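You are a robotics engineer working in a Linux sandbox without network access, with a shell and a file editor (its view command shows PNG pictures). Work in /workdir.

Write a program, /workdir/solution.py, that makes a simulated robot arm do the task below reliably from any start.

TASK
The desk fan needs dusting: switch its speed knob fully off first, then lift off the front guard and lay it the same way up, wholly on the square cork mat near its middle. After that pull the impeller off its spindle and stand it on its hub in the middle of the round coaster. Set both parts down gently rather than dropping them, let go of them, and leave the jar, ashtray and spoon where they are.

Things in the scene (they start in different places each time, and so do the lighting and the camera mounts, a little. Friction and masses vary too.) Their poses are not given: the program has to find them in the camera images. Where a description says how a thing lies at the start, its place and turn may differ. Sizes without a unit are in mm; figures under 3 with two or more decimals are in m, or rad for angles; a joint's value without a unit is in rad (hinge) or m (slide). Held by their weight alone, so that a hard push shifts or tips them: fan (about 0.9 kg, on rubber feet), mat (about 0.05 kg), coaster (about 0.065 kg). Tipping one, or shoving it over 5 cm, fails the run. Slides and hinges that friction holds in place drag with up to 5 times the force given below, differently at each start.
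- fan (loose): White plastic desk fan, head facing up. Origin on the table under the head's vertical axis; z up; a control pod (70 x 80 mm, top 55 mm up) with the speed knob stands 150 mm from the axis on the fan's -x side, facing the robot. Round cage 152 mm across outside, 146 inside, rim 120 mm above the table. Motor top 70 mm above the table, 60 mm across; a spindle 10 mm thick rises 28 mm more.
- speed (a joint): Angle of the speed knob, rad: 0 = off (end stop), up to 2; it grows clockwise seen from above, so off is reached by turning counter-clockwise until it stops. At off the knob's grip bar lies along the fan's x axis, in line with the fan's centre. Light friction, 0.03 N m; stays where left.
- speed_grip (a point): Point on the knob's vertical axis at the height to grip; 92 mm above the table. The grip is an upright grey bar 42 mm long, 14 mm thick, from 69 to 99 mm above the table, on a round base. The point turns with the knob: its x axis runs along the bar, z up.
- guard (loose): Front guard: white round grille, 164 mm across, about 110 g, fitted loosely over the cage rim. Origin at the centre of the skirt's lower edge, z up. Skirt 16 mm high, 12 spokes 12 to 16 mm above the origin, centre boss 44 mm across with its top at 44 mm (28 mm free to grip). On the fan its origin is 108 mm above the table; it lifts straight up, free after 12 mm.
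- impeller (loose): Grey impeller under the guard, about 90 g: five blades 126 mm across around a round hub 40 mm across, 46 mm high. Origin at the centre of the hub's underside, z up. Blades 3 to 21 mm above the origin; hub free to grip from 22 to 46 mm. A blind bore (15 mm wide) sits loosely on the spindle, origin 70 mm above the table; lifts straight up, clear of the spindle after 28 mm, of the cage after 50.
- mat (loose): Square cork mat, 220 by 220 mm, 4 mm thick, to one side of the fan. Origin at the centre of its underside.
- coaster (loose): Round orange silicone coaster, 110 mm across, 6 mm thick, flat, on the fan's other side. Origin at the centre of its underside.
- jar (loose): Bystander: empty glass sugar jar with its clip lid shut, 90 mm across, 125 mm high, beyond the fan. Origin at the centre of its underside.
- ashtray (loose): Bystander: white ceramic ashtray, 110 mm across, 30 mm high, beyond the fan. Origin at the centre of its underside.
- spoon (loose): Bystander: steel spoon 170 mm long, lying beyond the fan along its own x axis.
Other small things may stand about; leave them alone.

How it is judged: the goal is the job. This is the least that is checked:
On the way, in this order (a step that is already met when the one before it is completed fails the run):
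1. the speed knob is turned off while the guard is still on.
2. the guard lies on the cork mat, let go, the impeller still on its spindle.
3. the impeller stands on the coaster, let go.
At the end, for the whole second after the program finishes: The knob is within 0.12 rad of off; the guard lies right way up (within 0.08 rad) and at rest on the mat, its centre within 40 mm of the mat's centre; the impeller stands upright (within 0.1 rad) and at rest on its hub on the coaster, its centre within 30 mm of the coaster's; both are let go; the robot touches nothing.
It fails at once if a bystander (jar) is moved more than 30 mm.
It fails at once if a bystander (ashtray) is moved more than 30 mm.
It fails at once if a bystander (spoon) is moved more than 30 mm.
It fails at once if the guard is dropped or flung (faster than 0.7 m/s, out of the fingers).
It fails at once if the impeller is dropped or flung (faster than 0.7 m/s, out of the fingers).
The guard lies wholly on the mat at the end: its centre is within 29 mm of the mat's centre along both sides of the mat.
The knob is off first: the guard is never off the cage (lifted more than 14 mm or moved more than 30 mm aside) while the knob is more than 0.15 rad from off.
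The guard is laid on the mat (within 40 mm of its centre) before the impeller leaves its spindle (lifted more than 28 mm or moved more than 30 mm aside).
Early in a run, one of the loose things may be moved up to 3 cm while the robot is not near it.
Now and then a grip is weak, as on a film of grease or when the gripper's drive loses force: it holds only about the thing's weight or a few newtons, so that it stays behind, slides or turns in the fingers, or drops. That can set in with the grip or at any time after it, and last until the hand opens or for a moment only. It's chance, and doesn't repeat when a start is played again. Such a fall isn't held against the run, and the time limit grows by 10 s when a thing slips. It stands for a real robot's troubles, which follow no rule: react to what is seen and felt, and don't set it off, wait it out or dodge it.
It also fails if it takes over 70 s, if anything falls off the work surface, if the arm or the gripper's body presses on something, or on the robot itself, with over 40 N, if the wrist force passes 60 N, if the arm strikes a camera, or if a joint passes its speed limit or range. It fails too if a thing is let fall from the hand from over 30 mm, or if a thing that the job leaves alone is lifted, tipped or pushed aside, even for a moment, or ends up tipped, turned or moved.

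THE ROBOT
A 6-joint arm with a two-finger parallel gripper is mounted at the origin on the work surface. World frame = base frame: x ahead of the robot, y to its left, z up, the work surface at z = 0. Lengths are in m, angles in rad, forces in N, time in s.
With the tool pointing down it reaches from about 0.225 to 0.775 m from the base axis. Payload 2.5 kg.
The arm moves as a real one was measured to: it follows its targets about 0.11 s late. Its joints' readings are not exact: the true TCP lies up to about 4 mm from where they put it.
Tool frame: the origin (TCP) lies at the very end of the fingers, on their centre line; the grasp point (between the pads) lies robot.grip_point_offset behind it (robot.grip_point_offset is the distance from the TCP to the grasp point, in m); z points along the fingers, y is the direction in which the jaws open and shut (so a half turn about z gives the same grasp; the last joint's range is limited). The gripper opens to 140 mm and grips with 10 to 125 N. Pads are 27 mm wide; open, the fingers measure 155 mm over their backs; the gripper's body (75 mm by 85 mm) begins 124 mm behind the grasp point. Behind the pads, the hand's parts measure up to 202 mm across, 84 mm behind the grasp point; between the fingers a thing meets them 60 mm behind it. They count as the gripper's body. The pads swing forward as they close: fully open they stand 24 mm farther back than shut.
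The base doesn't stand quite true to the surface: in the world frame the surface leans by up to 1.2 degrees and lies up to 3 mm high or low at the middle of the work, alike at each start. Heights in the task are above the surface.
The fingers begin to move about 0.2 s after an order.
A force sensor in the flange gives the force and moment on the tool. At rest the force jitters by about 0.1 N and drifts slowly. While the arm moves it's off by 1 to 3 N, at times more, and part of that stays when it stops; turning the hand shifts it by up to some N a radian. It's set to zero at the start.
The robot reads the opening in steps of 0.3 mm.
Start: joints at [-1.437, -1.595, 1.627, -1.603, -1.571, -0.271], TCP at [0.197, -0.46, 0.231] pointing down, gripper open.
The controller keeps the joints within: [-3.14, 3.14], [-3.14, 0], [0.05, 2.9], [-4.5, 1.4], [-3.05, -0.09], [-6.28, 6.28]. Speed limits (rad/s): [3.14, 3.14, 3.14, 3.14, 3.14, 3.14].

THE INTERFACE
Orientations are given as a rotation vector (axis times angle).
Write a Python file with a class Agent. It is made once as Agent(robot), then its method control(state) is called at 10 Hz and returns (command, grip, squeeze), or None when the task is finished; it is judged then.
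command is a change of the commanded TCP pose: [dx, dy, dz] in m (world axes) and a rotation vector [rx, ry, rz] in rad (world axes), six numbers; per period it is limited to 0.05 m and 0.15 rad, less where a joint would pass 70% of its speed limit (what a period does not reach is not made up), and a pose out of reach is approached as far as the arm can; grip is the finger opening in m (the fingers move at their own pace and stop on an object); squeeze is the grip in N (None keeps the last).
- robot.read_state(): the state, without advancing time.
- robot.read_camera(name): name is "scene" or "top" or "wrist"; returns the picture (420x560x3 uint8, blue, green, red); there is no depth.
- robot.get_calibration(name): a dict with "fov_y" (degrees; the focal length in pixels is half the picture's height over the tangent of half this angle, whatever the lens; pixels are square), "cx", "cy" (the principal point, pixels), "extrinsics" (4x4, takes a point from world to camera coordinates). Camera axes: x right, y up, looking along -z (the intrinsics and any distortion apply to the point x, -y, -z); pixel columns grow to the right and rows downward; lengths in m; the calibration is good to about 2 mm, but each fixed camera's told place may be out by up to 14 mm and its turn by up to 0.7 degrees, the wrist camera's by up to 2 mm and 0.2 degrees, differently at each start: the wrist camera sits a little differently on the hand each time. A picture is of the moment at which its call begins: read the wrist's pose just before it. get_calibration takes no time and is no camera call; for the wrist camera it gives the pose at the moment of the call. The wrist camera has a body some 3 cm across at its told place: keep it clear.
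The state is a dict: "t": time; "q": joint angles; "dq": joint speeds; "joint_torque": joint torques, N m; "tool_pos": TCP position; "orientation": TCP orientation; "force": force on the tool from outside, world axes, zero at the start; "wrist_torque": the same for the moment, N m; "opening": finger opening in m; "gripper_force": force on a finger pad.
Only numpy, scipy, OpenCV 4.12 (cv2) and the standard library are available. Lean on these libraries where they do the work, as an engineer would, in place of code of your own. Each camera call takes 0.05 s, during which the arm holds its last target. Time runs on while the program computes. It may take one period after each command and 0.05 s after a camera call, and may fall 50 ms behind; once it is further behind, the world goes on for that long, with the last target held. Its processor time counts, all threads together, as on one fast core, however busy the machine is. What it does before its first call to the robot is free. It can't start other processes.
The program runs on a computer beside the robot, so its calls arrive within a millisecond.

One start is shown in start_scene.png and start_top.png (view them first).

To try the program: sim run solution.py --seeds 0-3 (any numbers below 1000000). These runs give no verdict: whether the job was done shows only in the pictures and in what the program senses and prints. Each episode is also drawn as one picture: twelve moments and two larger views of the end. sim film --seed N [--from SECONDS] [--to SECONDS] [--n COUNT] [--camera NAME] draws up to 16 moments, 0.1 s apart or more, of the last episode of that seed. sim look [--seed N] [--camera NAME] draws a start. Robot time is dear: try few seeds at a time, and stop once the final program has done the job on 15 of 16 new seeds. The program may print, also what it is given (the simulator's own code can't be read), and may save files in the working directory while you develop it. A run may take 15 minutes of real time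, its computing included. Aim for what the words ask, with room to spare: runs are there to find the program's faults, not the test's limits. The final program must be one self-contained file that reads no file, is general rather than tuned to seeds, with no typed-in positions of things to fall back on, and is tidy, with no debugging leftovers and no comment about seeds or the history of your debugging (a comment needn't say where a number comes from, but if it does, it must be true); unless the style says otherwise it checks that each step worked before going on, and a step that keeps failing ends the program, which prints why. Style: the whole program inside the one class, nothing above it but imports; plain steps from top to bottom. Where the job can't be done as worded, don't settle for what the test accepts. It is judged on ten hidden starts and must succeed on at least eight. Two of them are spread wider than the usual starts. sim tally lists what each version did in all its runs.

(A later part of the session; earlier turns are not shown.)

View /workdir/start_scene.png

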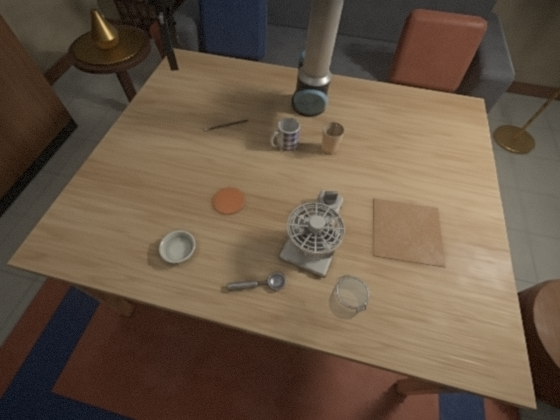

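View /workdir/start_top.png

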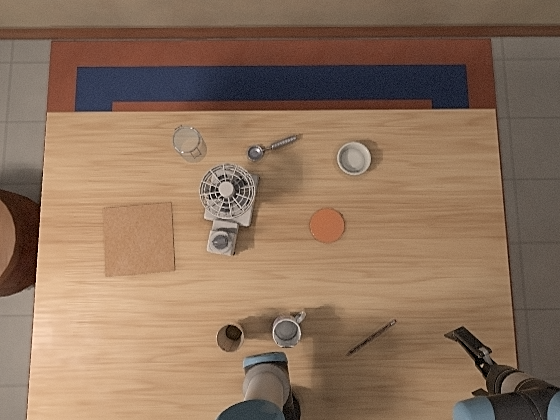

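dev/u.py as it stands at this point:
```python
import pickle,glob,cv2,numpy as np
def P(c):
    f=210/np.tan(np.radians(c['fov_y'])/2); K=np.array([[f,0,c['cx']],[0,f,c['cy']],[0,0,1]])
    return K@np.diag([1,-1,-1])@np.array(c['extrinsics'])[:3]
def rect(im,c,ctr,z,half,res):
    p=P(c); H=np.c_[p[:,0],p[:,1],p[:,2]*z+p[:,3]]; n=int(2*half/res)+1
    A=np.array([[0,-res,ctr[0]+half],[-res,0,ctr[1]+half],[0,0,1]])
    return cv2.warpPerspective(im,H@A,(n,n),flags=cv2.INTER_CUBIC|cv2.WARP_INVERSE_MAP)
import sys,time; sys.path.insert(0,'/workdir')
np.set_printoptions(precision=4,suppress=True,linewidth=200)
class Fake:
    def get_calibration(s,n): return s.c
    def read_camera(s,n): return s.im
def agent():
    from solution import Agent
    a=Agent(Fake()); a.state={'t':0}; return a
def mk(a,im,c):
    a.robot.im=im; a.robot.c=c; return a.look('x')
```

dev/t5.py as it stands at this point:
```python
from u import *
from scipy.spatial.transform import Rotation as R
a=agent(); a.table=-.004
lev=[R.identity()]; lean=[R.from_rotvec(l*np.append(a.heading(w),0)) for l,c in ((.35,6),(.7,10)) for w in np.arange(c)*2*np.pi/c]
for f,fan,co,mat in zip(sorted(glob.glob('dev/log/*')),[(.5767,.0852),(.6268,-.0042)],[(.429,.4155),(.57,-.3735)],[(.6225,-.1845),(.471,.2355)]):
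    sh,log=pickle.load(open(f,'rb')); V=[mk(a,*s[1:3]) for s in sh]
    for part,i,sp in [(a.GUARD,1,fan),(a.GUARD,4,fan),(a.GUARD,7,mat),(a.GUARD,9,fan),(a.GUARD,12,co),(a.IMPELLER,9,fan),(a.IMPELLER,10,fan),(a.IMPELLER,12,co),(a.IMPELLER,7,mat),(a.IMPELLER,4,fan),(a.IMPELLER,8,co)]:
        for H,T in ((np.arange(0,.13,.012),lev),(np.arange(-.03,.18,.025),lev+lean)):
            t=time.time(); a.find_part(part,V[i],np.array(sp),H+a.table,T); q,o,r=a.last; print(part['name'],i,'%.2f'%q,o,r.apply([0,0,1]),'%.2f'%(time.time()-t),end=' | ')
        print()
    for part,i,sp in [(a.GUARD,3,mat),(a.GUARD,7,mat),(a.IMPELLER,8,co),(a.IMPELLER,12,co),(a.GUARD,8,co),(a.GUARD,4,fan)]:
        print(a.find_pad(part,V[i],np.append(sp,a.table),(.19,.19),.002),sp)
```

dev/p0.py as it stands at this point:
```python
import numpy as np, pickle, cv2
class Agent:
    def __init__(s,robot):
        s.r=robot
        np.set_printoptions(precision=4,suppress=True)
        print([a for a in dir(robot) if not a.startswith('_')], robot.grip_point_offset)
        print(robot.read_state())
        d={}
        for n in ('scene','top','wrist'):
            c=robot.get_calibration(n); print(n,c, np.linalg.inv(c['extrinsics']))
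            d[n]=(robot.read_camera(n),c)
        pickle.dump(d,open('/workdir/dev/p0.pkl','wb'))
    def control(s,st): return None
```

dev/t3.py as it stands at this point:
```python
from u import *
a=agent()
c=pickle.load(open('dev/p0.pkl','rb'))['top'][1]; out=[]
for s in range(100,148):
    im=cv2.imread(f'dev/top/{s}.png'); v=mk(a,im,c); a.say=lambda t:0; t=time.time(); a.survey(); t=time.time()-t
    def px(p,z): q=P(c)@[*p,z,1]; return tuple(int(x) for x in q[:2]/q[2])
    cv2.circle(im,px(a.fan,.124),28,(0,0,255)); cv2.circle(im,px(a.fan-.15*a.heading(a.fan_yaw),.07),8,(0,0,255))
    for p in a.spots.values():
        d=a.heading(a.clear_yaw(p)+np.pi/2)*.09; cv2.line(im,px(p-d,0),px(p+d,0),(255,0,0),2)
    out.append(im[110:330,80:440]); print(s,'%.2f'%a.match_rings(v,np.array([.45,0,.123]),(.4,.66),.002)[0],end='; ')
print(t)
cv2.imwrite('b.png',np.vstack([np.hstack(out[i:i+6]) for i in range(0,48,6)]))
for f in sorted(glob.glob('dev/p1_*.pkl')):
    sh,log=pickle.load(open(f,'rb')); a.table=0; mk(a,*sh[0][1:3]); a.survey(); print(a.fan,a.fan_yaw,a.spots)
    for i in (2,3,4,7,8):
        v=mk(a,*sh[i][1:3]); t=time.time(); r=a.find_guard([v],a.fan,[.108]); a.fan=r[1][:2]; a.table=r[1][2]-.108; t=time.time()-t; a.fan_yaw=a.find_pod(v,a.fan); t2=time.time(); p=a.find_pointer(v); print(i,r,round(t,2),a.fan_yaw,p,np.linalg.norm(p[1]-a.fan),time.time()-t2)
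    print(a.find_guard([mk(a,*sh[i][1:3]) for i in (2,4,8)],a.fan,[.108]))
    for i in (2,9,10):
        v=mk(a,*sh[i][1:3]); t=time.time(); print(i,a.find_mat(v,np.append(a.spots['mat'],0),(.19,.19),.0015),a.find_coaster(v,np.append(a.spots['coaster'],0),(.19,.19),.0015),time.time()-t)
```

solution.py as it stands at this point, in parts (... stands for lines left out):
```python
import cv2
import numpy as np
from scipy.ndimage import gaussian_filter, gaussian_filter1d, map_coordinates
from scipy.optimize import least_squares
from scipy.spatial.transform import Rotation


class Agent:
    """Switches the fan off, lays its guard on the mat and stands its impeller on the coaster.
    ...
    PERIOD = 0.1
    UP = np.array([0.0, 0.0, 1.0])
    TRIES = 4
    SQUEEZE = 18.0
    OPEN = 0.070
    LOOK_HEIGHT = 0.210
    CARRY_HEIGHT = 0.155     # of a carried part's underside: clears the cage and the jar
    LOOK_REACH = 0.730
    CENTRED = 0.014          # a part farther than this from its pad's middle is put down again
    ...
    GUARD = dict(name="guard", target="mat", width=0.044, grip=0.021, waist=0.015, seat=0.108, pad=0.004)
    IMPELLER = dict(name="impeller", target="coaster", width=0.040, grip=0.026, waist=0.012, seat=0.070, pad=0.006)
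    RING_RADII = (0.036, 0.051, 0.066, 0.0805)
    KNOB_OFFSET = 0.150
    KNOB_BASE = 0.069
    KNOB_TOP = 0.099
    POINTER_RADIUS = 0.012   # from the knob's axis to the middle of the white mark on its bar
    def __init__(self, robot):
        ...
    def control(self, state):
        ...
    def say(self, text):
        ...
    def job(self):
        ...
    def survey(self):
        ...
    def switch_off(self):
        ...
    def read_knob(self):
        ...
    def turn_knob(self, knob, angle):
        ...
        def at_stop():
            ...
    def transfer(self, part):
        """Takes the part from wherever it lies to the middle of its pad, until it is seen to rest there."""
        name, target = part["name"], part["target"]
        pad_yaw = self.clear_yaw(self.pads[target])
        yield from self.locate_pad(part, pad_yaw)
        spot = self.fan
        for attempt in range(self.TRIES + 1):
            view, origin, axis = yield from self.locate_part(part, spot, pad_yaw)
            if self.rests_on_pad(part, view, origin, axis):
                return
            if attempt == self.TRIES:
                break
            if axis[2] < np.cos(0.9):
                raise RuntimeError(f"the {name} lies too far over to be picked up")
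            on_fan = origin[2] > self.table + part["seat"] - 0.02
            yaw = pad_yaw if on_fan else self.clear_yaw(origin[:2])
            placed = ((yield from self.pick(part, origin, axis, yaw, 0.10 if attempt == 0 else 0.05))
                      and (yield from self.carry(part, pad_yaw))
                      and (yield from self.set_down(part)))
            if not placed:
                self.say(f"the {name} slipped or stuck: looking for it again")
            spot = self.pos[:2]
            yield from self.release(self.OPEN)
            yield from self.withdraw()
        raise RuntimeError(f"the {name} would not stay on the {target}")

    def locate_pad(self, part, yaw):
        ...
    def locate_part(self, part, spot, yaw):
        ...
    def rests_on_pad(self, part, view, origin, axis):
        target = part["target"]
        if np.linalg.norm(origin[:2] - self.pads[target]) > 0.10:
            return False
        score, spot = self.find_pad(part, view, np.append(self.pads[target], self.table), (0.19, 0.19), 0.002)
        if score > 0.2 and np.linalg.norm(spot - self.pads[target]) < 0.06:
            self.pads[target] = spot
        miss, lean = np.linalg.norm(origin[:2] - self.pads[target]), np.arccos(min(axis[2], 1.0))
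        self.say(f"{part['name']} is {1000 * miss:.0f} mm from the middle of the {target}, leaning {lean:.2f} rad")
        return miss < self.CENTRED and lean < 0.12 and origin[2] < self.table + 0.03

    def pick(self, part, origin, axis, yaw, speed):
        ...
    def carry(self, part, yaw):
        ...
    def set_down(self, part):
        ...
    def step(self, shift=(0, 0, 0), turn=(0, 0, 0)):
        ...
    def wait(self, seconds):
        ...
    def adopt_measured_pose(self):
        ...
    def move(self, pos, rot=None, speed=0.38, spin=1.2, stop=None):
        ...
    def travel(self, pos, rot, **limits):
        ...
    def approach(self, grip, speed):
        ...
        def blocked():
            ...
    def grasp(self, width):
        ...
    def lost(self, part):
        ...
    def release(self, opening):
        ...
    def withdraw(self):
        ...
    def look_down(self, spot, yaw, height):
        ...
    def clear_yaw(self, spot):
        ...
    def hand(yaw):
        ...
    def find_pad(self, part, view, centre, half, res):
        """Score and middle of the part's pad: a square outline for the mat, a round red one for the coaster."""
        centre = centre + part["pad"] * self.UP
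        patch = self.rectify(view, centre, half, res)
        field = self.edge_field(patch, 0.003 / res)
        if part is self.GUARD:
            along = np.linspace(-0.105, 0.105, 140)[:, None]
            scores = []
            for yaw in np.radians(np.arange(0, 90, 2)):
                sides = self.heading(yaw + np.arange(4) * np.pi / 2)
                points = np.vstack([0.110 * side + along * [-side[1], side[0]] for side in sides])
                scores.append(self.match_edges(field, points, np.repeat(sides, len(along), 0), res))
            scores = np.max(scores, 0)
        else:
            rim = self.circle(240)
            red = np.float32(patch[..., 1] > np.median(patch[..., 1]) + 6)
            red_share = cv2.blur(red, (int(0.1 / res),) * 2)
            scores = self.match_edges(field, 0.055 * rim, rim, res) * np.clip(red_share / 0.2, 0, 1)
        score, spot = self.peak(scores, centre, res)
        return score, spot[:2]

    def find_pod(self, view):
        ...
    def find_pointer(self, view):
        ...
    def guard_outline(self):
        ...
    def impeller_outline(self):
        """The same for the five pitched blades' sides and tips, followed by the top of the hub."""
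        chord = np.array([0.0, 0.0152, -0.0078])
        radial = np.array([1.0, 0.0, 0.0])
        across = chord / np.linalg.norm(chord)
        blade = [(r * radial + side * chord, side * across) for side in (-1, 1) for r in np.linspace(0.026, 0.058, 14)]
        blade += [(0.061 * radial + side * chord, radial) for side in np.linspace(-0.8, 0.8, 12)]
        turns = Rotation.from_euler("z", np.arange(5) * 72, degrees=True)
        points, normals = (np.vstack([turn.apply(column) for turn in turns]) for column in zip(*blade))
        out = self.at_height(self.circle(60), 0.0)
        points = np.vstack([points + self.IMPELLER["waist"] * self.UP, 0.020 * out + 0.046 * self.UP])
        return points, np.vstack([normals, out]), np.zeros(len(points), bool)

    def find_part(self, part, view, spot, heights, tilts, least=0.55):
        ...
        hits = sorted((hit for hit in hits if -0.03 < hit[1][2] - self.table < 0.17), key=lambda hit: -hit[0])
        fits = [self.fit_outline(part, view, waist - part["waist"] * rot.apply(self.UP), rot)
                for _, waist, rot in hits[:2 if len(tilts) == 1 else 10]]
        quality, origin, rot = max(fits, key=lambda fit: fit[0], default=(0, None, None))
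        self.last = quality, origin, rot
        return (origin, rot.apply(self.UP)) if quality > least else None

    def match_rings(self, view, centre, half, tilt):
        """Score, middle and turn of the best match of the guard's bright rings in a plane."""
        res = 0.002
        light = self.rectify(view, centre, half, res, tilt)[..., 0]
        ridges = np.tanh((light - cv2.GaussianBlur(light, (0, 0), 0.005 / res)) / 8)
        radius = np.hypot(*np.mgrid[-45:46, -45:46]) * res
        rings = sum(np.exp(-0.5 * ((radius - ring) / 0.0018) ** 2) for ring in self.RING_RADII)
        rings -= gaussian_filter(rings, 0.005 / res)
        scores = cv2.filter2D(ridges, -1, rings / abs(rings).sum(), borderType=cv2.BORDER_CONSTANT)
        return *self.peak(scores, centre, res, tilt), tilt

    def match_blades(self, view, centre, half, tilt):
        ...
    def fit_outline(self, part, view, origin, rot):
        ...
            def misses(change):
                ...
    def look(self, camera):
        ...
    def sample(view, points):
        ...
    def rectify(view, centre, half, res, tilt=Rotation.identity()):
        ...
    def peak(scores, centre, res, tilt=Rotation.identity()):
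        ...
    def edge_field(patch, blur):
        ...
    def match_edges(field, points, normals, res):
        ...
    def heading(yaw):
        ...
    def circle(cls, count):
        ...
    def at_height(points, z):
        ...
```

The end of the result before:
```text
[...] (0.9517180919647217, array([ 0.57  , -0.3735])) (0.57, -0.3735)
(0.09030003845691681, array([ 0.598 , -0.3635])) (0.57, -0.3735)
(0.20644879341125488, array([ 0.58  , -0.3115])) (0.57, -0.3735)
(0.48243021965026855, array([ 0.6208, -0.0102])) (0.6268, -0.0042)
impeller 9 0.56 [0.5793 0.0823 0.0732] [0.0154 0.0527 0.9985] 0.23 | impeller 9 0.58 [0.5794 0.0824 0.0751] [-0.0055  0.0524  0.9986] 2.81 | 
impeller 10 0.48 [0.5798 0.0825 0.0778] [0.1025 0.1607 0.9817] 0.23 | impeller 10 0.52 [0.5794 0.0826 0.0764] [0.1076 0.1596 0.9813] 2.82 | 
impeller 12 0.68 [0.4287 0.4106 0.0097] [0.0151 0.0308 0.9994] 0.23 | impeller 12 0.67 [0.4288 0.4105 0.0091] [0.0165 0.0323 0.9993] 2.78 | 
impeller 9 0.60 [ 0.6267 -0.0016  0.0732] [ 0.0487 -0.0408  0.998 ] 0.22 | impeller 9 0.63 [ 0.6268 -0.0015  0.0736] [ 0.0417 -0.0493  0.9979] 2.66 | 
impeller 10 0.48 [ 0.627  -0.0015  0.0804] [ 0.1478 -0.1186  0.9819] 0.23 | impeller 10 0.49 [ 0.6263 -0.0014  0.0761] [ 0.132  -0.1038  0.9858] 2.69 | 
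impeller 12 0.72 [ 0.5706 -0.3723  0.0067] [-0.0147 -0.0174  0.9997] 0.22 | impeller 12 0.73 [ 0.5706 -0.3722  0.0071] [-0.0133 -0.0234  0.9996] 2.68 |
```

```bash
cd /workdir; sed -i 's/0.0152, -0.0078/0.0152, 0.0078/' solution.py
cat > dev/t6.py <<'E'
from u import *
import re
from scipy.spatial.transform import Rotation as R
src=open('solution.py').read()
D=[]
for f,fan,co in zip(sorted(glob.glob('dev/log/*')),[(.5767,.0852),(.6268,-.0042)],[(.429,.4155),(.57,-.3735)]):
    sh,log=pickle.load(open(f,'rb')); D+=[(sh[9],fan),(sh[10],fan),(sh[12],co)]
for w in (.0152,.0158,.0164):
  for h in (.0078,.009):
    for r in (.061,.0618,.0626):
        g={}; exec(src.replace('0.0152, 0.0078',f'{w}, {h}').replace('0.061 * radial',f'{r} * radial'),g); a=g['Agent'](Fake()); a.table=-.004; o=[]
        for s,sp in D:
            a.find_part(a.IMPELLER,mk(a,*s[1:3]),np.array(sp),[0,.066],[R.identity()]); o.append((a.last[0],a.last[1][2]*1e3))
        o=np.array(o); print(w,h,r,o[:,0].mean().round(3),o[:,1].round(1))
E
python3 dev/t6.py
```

```text
0.0152 0.0078 0.061 0.715 [69.9 68.8  5.9 70.6 70.   4.7]
0.0152 0.0078 0.0618 0.734 [65.4 65.3  0.9 66.7 66.4  0.1]
0.0152 0.0078 0.0626 0.714 [61.4 68.9 -4.6 62.2 63.2 -4. ]
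0.0152 0.009 0.061 0.717 [70.  68.7  5.4 70.6 69.9  4.6]
0.0152 0.009 0.0618 0.721 [65.5 67.3  0.5 67.  66.8  0.2]
0.0152 0.009 0.0626 0.723 [61.8 68.9 -4.6 62.5 63.7 -3.7]
0.0158 0.0078 0.061 0.719 [68.8 67.2  4.4 68.8 68.3  2.1]
0.0158 0.0078 0.0618 0.757 [64.6 64.3 -0.  65.  65.7 -2.5]
0.0158 0.0078 0.0626 0.77 [60.9 61.  -4.5 61.5 62.4 -6. ]
0.0158 0.009 0.061 0.714 [68.4 66.7  4.  68.3 68.   1.1]
0.0158 0.009 0.0618 0.747 [64.5 63.9 -0.4 64.5 65.7 -2.4]
0.0158 0.009 0.0626 0.766 [60.9 60.6 -4.8 61.6 62.2 -6.4]
0.0164 0.0078 0.061 0.638 [69.3 67.8  2.7 62.6 67.1 -0.7]
0.0164 0.0078 0.0618 0.666 [64.4 64.  -1.4 64.4 64.2 -4.8]
0.0164 0.0078 0.0626 0.728 [60.4 60.2 -5.8 60.6 61.  -7.8]
0.0164 0.009 0.061 0.64 [69.3 67.4  3.8 62.7 66.9 -3.9]
0.0164 0.009 0.0618 0.682 [64.7 63.3 -1.6 61.  64.  -3.9]
0.0164 0.009 0.0626 0.716 [60.3 60.1 -6.1 60.  60.9 -7.9]
```

```bash
cd /workdir; python3 - <<'E'
s=open('solution.py').read()
s=s.replace('0.0152, 0.0078','0.0154, 0.008').replace('0.061 * radial','0.0616 * radial')
s=s.replace('''        field = self.edge_field(patch, 0.003 / res)
        if part is self.GUARD:
''','''        if part is self.GUARD:
            field = self.edge_field(patch, 0.003 / res)
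''')
a=s.index('            rim = self.circle(240)'); b=s.index('        score, spot = self.peak(scores, centre, res)')
s=s[:a]+'''            red = np.clip((patch[..., 1] - np.median(patch[..., 1]) - 3) / 6, 0, 1)
            size = int(0.07 / res)
            beyond = np.hypot(*np.mgrid[-size:size + 1, -size:size + 1]) * res - 0.055
            inside, outside = abs(beyond + 0.005) < 0.005, abs(beyond - 0.005) < 0.005
            scores = cv2.filter2D(red, -1, inside / inside.sum() - outside / outside.sum())
'''+s[b:]
s=s.replace("a square outline for the mat, a round red one for the coaster","the mat's square outline, or the coaster's round red rim")
open('solution.py','w').write(s)
E
cat > dev/t7.py <<'E'
from u import *
a=agent()
c=pickle.load(open('dev/p0.pkl','rb'))['top'][1]
for s in range(100,148):
    v=mk(a,cv2.imread(f'dev/top/{s}.png'),c); r=a.find_pad(a.IMPELLER,v,np.array([.45,0,0]),(.4,.66),.003); print(s,'%.2f'%r[0],r[1].round(2),end='; ')
E
python3 dev/t7.py; python3 dev/t5.py | grep '^('
cat > dev/drop.py <<'E'

_Spyed = Agent
class Agent(_Spyed):
    DROPS = __DROPS__
    def control(s, st):
        c = super().control(st)
        if c is None: return c
        if not hasattr(s, 'done'): s.done = set(); s.until = -1
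        for name, w in (('guard', .0427), ('impeller', .0386)):
            if name in s.DROPS and name not in s.done and abs(st['opening'] - w) < .001 and st['gripper_force'] > 5:
                z, d = s.DROPS[name]
                if st['tool_pos'][2] > z and np.linalg.norm(st['tool_pos'][:2] - s.fan) > d:
                    s.done.add(name); s.until = st['t'] + 0.25; print('DROP', name, st['t'])
        return (c[0], 0.05, c[2]) if st['t'] < s.until else c
E
mk(){ cat solution.py dev/tail.py > dev/dbg.py; sed "s/__DROPS__/$1/" dev/drop.py >> dev/dbg.py; }
mk "dict(guard=(0.14,0), impeller=(0.16,0.09))"; sim run dev/dbg.py --seeds 3
```

```text
100 0.65 [ 0.53 -0.16]; 101 0.69 [ 0.39 -0.29]; 102 0.76 [ 0.52 -0.25]; 103 0.55 [0.7  0.23]; 104 0.71 [0.46 0.45]; 105 0.61 [0.53 0.32]; 106 0.79 [0.48 0.32]; 107 0.83 [ 0.44 -0.29]; 108 0.71 [0.46 0.19]; 109 0.54 [0.54 0.41]; 110 0.74 [ 0.61 -0.22]; 111 0.63 [0.51 0.24]; 112 0.54 [0.64 0.31]; 113 0.64 [0.58 0.29]; 114 0.56 [0.51 0.34]; 115 0.51 [ 0.57 -0.34]; 116 0.69 [ 0.59 -0.26]; 117 0.53 [0.59 0.29]; 118 0.71 [ 0.48 -0.19]; 119 0.58 [ 0.51 -0.38]; 120 0.86 [ 0.34 -0.34]; 121 0.57 [0.51 0.4 ]; 122 0.76 [0.59 0.4 ]; 123 0.74 [ 0.52 -0.39]; 124 0.73 [0.64 0.21]; 125 0.69 [ 0.65 -0.31]; 126 0.63 [0.54 0.34]; 127 0.79 [ 0.57 -0.19]; 128 0.54 [0.64 0.27]; 129 0.56 [0.6  0.33]; 130 0.64 [0.54 0.22]; 131 0.76 [ 0.51 -0.32]; 132 0.62 [ 0.58 -0.32]; 133 0.71 [0.56 0.26]; 134 0.82 [ 0.38 -0.34]; 135 0.80 [ 0.46 -0.37]; 136 0.67 [ 0.49 -0.29]; 137 0.74 [ 0.47 -0.37]; 138 0.72 [0.42 0.28]; 139 0.73 [ 0.64 -0.24]; 140 0.68 [ 0.6  -0.33]; 141 0.69 [0.52 0.44]; 142 0.77 [ 0.43 -0.37]; 143 0.79 [ 0.42 -0.37]; 144 0.77 [ 0.5  -0.31]; 145 0.54 [ 0.47 -0.4 ]; 146 0.82 [ 0.4  -0.29]; 147 0.82 [ 0.4 -0.2]; (0.6957817077636719, array([ 0.6225, -0.1845])) (0.6225, -0.1845)
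(0.6886292695999146, array([ 0.6225, -0.1845])) (0.6225, -0.1845)
(0.9145818948745728, array([0.429 , 0.4155])) (0.429, 0.4155)
(0.2771008014678955, array([0.429 , 0.4155])) (0.429, 0.4155)
(0.25530168414115906, array([0.489 , 0.3335])) (0.429, 0.4155)
(0.4298706352710724, array([0.5727, 0.0872])) (0.5767, 0.0852)
(0.6291791200637817, array([0.471 , 0.2355])) (0.471, 0.2355)
(0.6416612863540649, array([0.471 , 0.2355])) (0.471, 0.2355)
(0.8941062688827515, array([ 0.57  , -0.3735])) (0.57, -0.3735)
(0.24777533113956451, array([ 0.57  , -0.3735])) (0.57, -0.3735)
(0.20644879341125488, array([ 0.58  , -0.3115])) (0.57, -0.3735)
(0.48243021965026855, array([ 0.6208, -0.0102])) (0.6268, -0.0042)
seed 3: stopped at 70.00 s: out of time (70.0 s, 4.94 s of it while the program computed)
  peaks (forces smoothed over 0.04 s; joint_speed as a share of its limit): {'wrist_N': 9.68, 'joint_speed': 0.42}
  printed:
      3.5 s  knob is 1.18 rad from off
     12.7 s  knob is -0.02 rad from off
    DROP guard 20.1333
     20.7 s  the guard slipped or stuck: looking for it again
     33.6 s  guard is 2 mm from the middle of the mat, leaning 0.00 rad
    DROP impeller 42.2083
     42.8 s  the impeller slipped or stuck: looking for it again
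     53.4 s  the impeller slipped or stuck: looking for it again
     61.5 s  the impeller slipped or stuck: looking for it again
     69.5 s  the impeller slipped or stuck: looking for it again
seed 3 drawn, picture: /workdir/pics/film_6_3.png
1 run
```

```bash
cd /workdir; sim film --seed 3 --from 42 --to 62 --n 12 --camera wrist; sed -i "s/        if c is None:\$/        if c is None or (st['t'] > 68.5 and not hasattr(s, 'saved')):\n            s.saved = 1/" dev/tail.py; cat dev/tail.py | tail -8
```

```text
picture: /workdir/pics/part_0_3.png
        super().__init__(_Spy(robot)); s.log = []
    def control(s, st):
        c = super().control(st); s.log.append((st, s.pos.copy(), s.opening))
        if c is None or (st['t'] > 68.5 and not hasattr(s, 'saved')):
            s.saved = 1
            f = '/workdir/dev/log/%d.pkl' % (time.time() * 10 % 1e8); print(f)
            pickle.dump((s.robot.shots, s.log), open(f, 'wb'))
        return c
```

View /workdir/pics/part_0_3.png

View /workdir/pics/film_6_3.png

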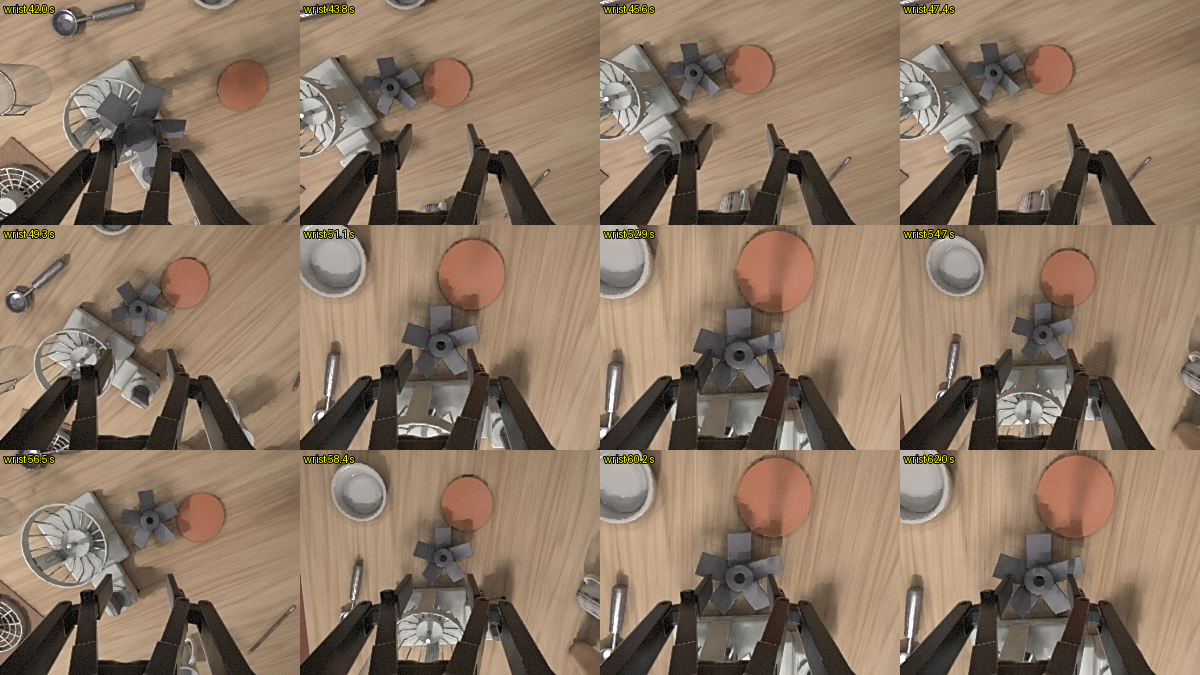

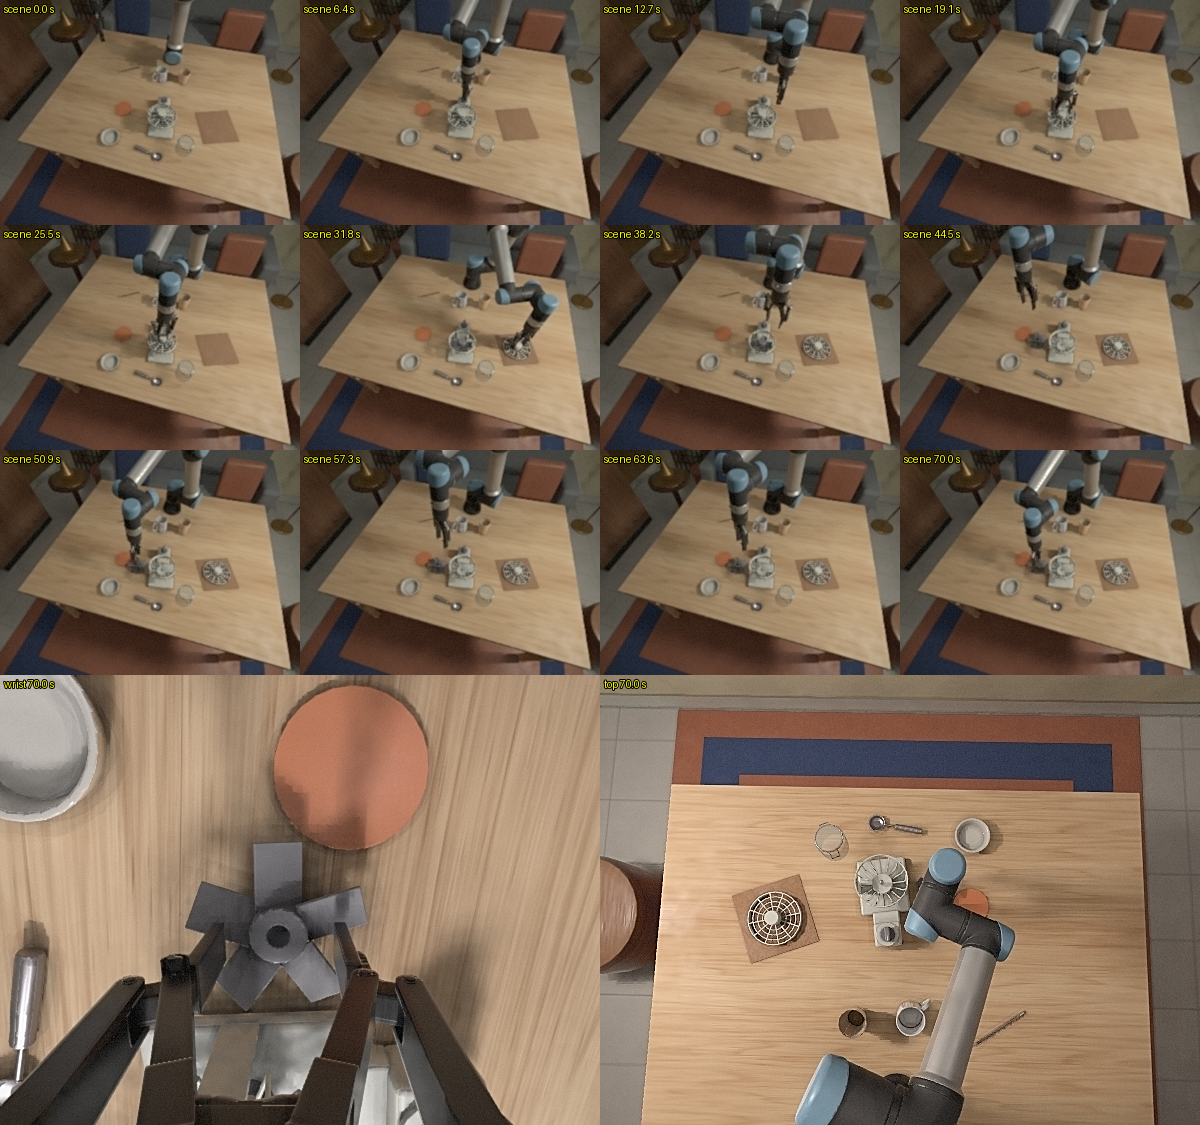

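```bash
cd /workdir; python3 - <<'E'
s=open('solution.py').read()
s=s.replace('''            if axis[2] < np.cos(0.9):
                raise RuntimeError(f"the {name} lies too far over to be picked up")
''','''            if axis[2] < np.cos(0.9) or self.shows_bore(part, view, origin, axis):
                raise RuntimeError(f"the {name} has fallen over and cannot be gripped from above")
''')
s=s.replace('origin[2] < self.table + 0.03','origin[2] < self.table + part["pad"] + 0.010')
s=s.replace('''    def match_rings(''','''    def shows_bore(self, part, view, origin, axis):
        """True if the impeller lies upside down, with the dark bore in the middle of its hub."""
        circles = self.at_height(np.array([0.003, 0.014])[:, None, None] * self.circle(24), part["grip"])
        middle, around = self.sample(view, origin + circles @ Rotation.align_vectors(axis, self.UP)[0].as_matrix().T)[..., 0]
        return part is self.IMPELLER and np.median(middle) < 0.75 * np.percentile(around, 20)

    def match_rings(''')
s=s.replace('''        radius = np.hypot(*np.mgrid[-45:46, -45:46]) * res
        rings = sum(np.exp(-0.5 * ((radius - ring) / 0.0018) ** 2) for ring in self.RING_RADII)
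        rings -= gaussian_filter(rings, 0.005 / res)
        scores = cv2.filter2D(ridges, -1, rings / abs(rings).sum(), borderType=cv2.BORDER_CONSTANT)
''','''        radius = np.float32(np.hypot(*np.mgrid[-45:46, -45:46]) * res)
        rings = sum(np.exp(-0.5 * ((radius - ring) / 0.0018) ** 2) for ring in self.RING_RADII)
        rings -= cv2.GaussianBlur(rings, (0, 0), 0.005 / res)
        scores = cv2.filter2D(ridges, -1, rings / abs(rings).sum(), borderType=cv2.BORDER_CONSTANT)
''').replace('import gaussian_filter, ','import ')
open('solution.py','w').write(s)
E
cat > dev/t8.py <<'E'
from u import *
from scipy.spatial.transform import Rotation as R
a=agent(); a.table=-.004; rng=np.random.default_rng(0)
D=[]
for f,fan in zip(sorted(glob.glob('dev/p1_*')),[(.6266,-.0032,.104),(.5764,.084,.104)]):
    sh,_=pickle.load(open(f,'rb')); D+=[(sh[i],np.array(fan)) for i in (4,8,7)]
for f,fan in zip(sorted(glob.glob('dev/log/*')),[(.5767,.0852,.104),(.6268,-.0042,.104)]):
    sh,_=pickle.load(open(f,'rb')); D+=[(sh[i],np.array(fan)) for i in (1,3,5)]
for spec,dz in ((((.35,6),(.7,10)),.025),(((.3,6),(.5,10),(.68,14)),.012),(((.3,6),(.5,10),(.68,14)),.016)):
  T=[R.identity()]+[R.from_rotvec(l*np.append(a.heading(w),0)) for l,c in spec for w in np.arange(c)*2*np.pi/c]
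  for s,o in D:
    E=np.array(s[2]['extrinsics']); eye=np.linalg.inv(E)[:3,3]; d=eye-o; res=[]
    for k in range(3):
        Q=R.from_euler('z',rng.uniform(0,6.28))*R.align_vectors([0,0,1],d)[0]; o2=np.array([.5,0,rng.uniform(.03,.1)]); M=np.eye(4); M[:3,:3]=Q.as_matrix(); M[:3,3]=o2-Q.apply(o)
        c=dict(s[2]); c['extrinsics']=E@np.linalg.inv(M); v=mk(a,s[1],c); t=time.time()
        a.find_part(a.GUARD,v,o2[:2]+rng.uniform(-.02,.02,2),np.arange(-.01,.16,dz),T); q,p,r=a.last
        res.append('%.2f %4.1fmm %.2f'%(q,1e3*np.linalg.norm(p-o2),np.linalg.norm(r.apply([0,0,1])-Q.apply([0,0,1]))))
    print('tilt %.2f'%np.arccos(d[2]/np.linalg.norm(d)),res,'%.2f'%(time.time()-t))
  print()
E
python3 dev/t8.py
```

```text
tilt 0.19 ['0.85  0.7mm 0.03', '0.86  0.9mm 0.03', '0.81  0.8mm 0.03'] 0.51
tilt 0.49 ['0.70  2.5mm 0.01', '0.78  2.6mm 0.01', '0.80  2.6mm 0.01'] 0.51
tilt 0.30 ['0.57  2.5mm 0.02', '0.57  1.9mm 0.02', '0.52 10.1mm 0.06'] 0.52
tilt 0.28 ['0.79  0.5mm 0.01', '0.79  0.5mm 0.01', '0.79  0.5mm 0.01'] 0.51
tilt 0.41 ['0.87  4.0mm 0.00', '0.86  4.0mm 0.00', '0.86  3.9mm 0.00'] 0.50
tilt 0.22 ['0.64  0.3mm 0.01', '0.65  0.3mm 0.02', '0.65  0.4mm 0.01'] 0.51
tilt 0.19 ['0.92  3.2mm 0.03', '0.92  3.2mm 0.03', '0.92  3.2mm 0.03'] 0.50
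tilt 0.70 ['0.70  1.7mm 0.01', '0.45 14.2mm 0.14', '0.60  3.8mm 0.02'] 0.51
tilt 0.27 ['0.82  0.2mm 0.02', '0.83  0.6mm 0.02', '0.83  0.3mm 0.02'] 0.53
tilt 0.23 ['0.85  3.0mm 0.00', '0.87  3.1mm 0.01', '0.87  3.1mm 0.01'] 0.45
tilt 0.75 ['0.33 187.5mm 1.24', '0.33 128.2mm 1.26', '0.31 160.9mm 1.22'] 0.47
tilt 0.26 ['0.79  0.6mm 0.02', '0.79  0.4mm 0.01', '0.77  0.5mm 0.01'] 0.52

tilt 0.19 ['0.86  0.9mm 0.03', '0.86  0.6mm 0.03', '0.83  0.9mm 0.03'] 1.27
tilt 0.49 ['0.80  2.6mm 0.01', '0.82  2.5mm 0.01', '0.79  2.6mm 0.01'] 1.31
tilt 0.30 ['0.58  0.6mm 0.04', '0.58  1.1mm 0.05', '0.57  3.6mm 0.01'] 1.33
tilt 0.28 ['0.78  0.5mm 0.01', '0.79  0.5mm 0.01', '0.79  0.5mm 0.01'] 1.39
tilt 0.41 ['0.87  4.0mm 0.00', '0.88  4.0mm 0.00', '0.88  4.0mm 0.00'] 1.18
tilt 0.22 ['0.61  2.4mm 0.08', '0.64  3.5mm 0.01', '0.63  0.3mm 0.02'] 1.19
tilt 0.19 ['0.92  3.2mm 0.03', '0.92  3.2mm 0.03', '0.92  3.2mm 0.03'] 1.38
tilt 0.70 ['0.69  2.8mm 0.01', '0.67  1.5mm 0.01', '0.71  2.6mm 0.01'] 1.21
tilt 0.27 ['0.84  0.3mm 0.02', '0.83  0.3mm 0.02', '0.79  0.3mm 0.02'] 1.34
tilt 0.23 ['0.87  3.1mm 0.01', '0.88  3.1mm 0.01', '0.88  3.1mm 0.01'] 1.26
tilt 0.75 ['0.32 206.6mm 1.24', '0.37 146.4mm 1.31', '0.32 148.8mm 1.26'] 1.24
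tilt 0.26 ['0.76  0.5mm 0.01', '0.79  0.4mm 0.01', '0.77  0.5mm 0.01'] 1.27

tilt 0.19 ['0.85  0.9mm 0.03', '0.83  0.8mm 0.03', '0.85  0.9mm 0.03'] 1.00
tilt 0.49 ['0.78  2.6mm 0.01', '0.81  2.6mm 0.01', '0.82  2.6mm 0.01'] 1.00
tilt 0.30 ['0.57  2.6mm 0.03', '0.55  0.7mm 0.03', '0.58  0.9mm 0.05'] 0.99
tilt 0.28 ['0.79  1.1mm 0.01', '0.79  0.5mm 0.00', '0.78  0.5mm 0.01'] 0.99
tilt 0.41 ['0.88  4.0mm 0.00', '0.85  3.9mm 0.00', '0.87  4.0mm 0.00'] 1.01
tilt 0.22 ['0.63  0.7mm 0.01', '0.63  0.5mm 0.02', '0.64  0.3mm 0.02'] 0.99
tilt 0.19 ['0.92  3.2mm 0.03', '0.92  3.2mm 0.03', '0.92  3.2mm 0.03'] 1.06
tilt 0.70 ['0.66  1.7mm 0.01', '0.66  4.4mm 0.01', '0.71  6.5mm 0.01'] 1.03
tilt 0.27 ['0.84  0.7mm 0.02', '0.83  0.9mm 0.02', '0.84  0.6mm 0.02'] 1.00
tilt 0.23 ['0.86  3.1mm 0.00', '0.86  3.1mm 0.01', '0.86  3.0mm 0.00'] 0.96
tilt 0.75 ['0.40 138.2mm 1.30', '0.34 184.6mm 1.22', '0.30 102.3mm 1.12'] 0.98
tilt 0.26 ['0.79  0.4mm 0.01', '0.80  0.4mm 0.01', '0.78  0.4mm 0.01'] 1.04
```

```bash
cd /workdir; mkdir -p dev/old; mv dev/log/* dev/old/; cat solution.py dev/tail.py > dev/dbg.py; sim run dev/dbg.py --seeds 102-103;  sim run dev/dbg.py --seeds 108-111
```

```text
seed 102: ran (45.44 s, 1.49 s of it while the program computed)
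  peaks (forces smoothed over 0.04 s; joint_speed as a share of its limit): {'wrist_N': 7.56, 'joint_speed': 0.41}
  printed:
      3.7 s  knob is 0.80 rad from off
     12.5 s  knob is -0.00 rad from off
     27.9 s  guard is 1 mm from the middle of the mat, leaning 0.01 rad
     43.9 s  impeller is 1 mm from the middle of the coaster, leaning 0.00 rad
     43.9 s  job done
    /workdir/dev/log/92223174.pkl
seed 103: ran (49.07 s, 1.47 s of it while the program computed)
  peaks (forces smoothed over 0.04 s; joint_speed as a share of its limit): {'wrist_N': 8.8, 'joint_speed': 0.62}
  printed:
      3.0 s  knob is 0.89 rad from off
     11.8 s  knob is -0.02 rad from off
     18.4 s  the guard slipped or stuck: looking for it again
     31.5 s  guard is 2 mm from the middle of the mat, leaning 0.02 rad
     47.5 s  impeller is 2 mm from the middle of the coaster, leaning 0.02 rad
     47.5 s  job done
    /workdir/dev/log/92223400.pkl
seed 102 drawn, picture: /workdir/pics/film_8_102.png
seed 103 drawn, picture: /workdir/pics/film_8_103.png
2 run
seed 108: ran (43.61 s, 1.46 s of it while the program computed)
  peaks (forces smoothed over 0.04 s; joint_speed as a share of its limit): {'wrist_N': 10.71, 'joint_speed': 0.46}
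  printed:
      3.1 s  knob is 0.69 rad from off
     11.9 s  knob is -0.01 rad from off
     27.1 s  guard is 0 mm from the middle of the mat, leaning 0.02 rad
     42.0 s  impeller is 1 mm from the middle of the coaster, leaning 0.02 rad
     42.0 s  job done
    /workdir/dev/log/92223823.pkl
seed 109: ran (43.98 s, 1.43 s of it while the program computed)
  peaks (forces smoothed over 0.04 s; joint_speed as a share of its limit): {'wrist_N': 13.63, 'joint_speed': 0.57}
  printed:
      3.7 s  knob is 0.86 rad from off
     12.5 s  knob is -0.04 rad from off
     27.7 s  guard is 3 mm from the middle of the mat, leaning 0.01 rad
     42.4 s  impeller is 4 mm from the middle of the coaster, leaning 0.01 rad
     42.4 s  job done
    /workdir/dev/log/92223830.pkl
seed 110: ran (45.12 s, 1.47 s of it while the program computed)
  peaks (forces smoothed over 0.04 s; joint_speed as a share of its limit): {'wrist_N': 12.27, 'joint_speed': 0.43}
  printed:
      3.5 s  knob is 1.13 rad from off
     12.6 s  knob is -0.01 rad from off
     27.9 s  guard is 2 mm from the middle of the mat, leaning 0.00 rad
     43.5 s  impeller is 2 mm from the middle of the coaster, leaning 0.02 rad
     43.5 s  job done
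    /workdir/dev/log/92223844.pkl
seed 111: ran (42.51 s, 1.46 s of it while the program computed)
  peaks (forces smoothed over 0.04 s; joint_speed as a share of its limit): {'wrist_N': 4.64, 'joint_speed': 0.44}
  printed:
      3.0 s  knob is 0.72 rad from off
     11.7 s  knob is 0.01 rad from off
     25.7 s  guard is 0 mm from the middle of the mat, leaning 0.02 rad
     41.0 s  impeller is 1 mm from the middle of the coaster, leaning 0.01 rad
     41.0 s  job done
    /workdir/dev/log/92223827.pkl
seed 108 drawn, picture: /workdir/pics/film_12_108.png
seed 109 drawn, picture: /workdir/pics/film_12_109.png
seed 110 drawn, picture: /workdir/pics/film_12_110.png
seed 111 drawn, picture: /workdir/pics/film_12_111.png
4 run
```

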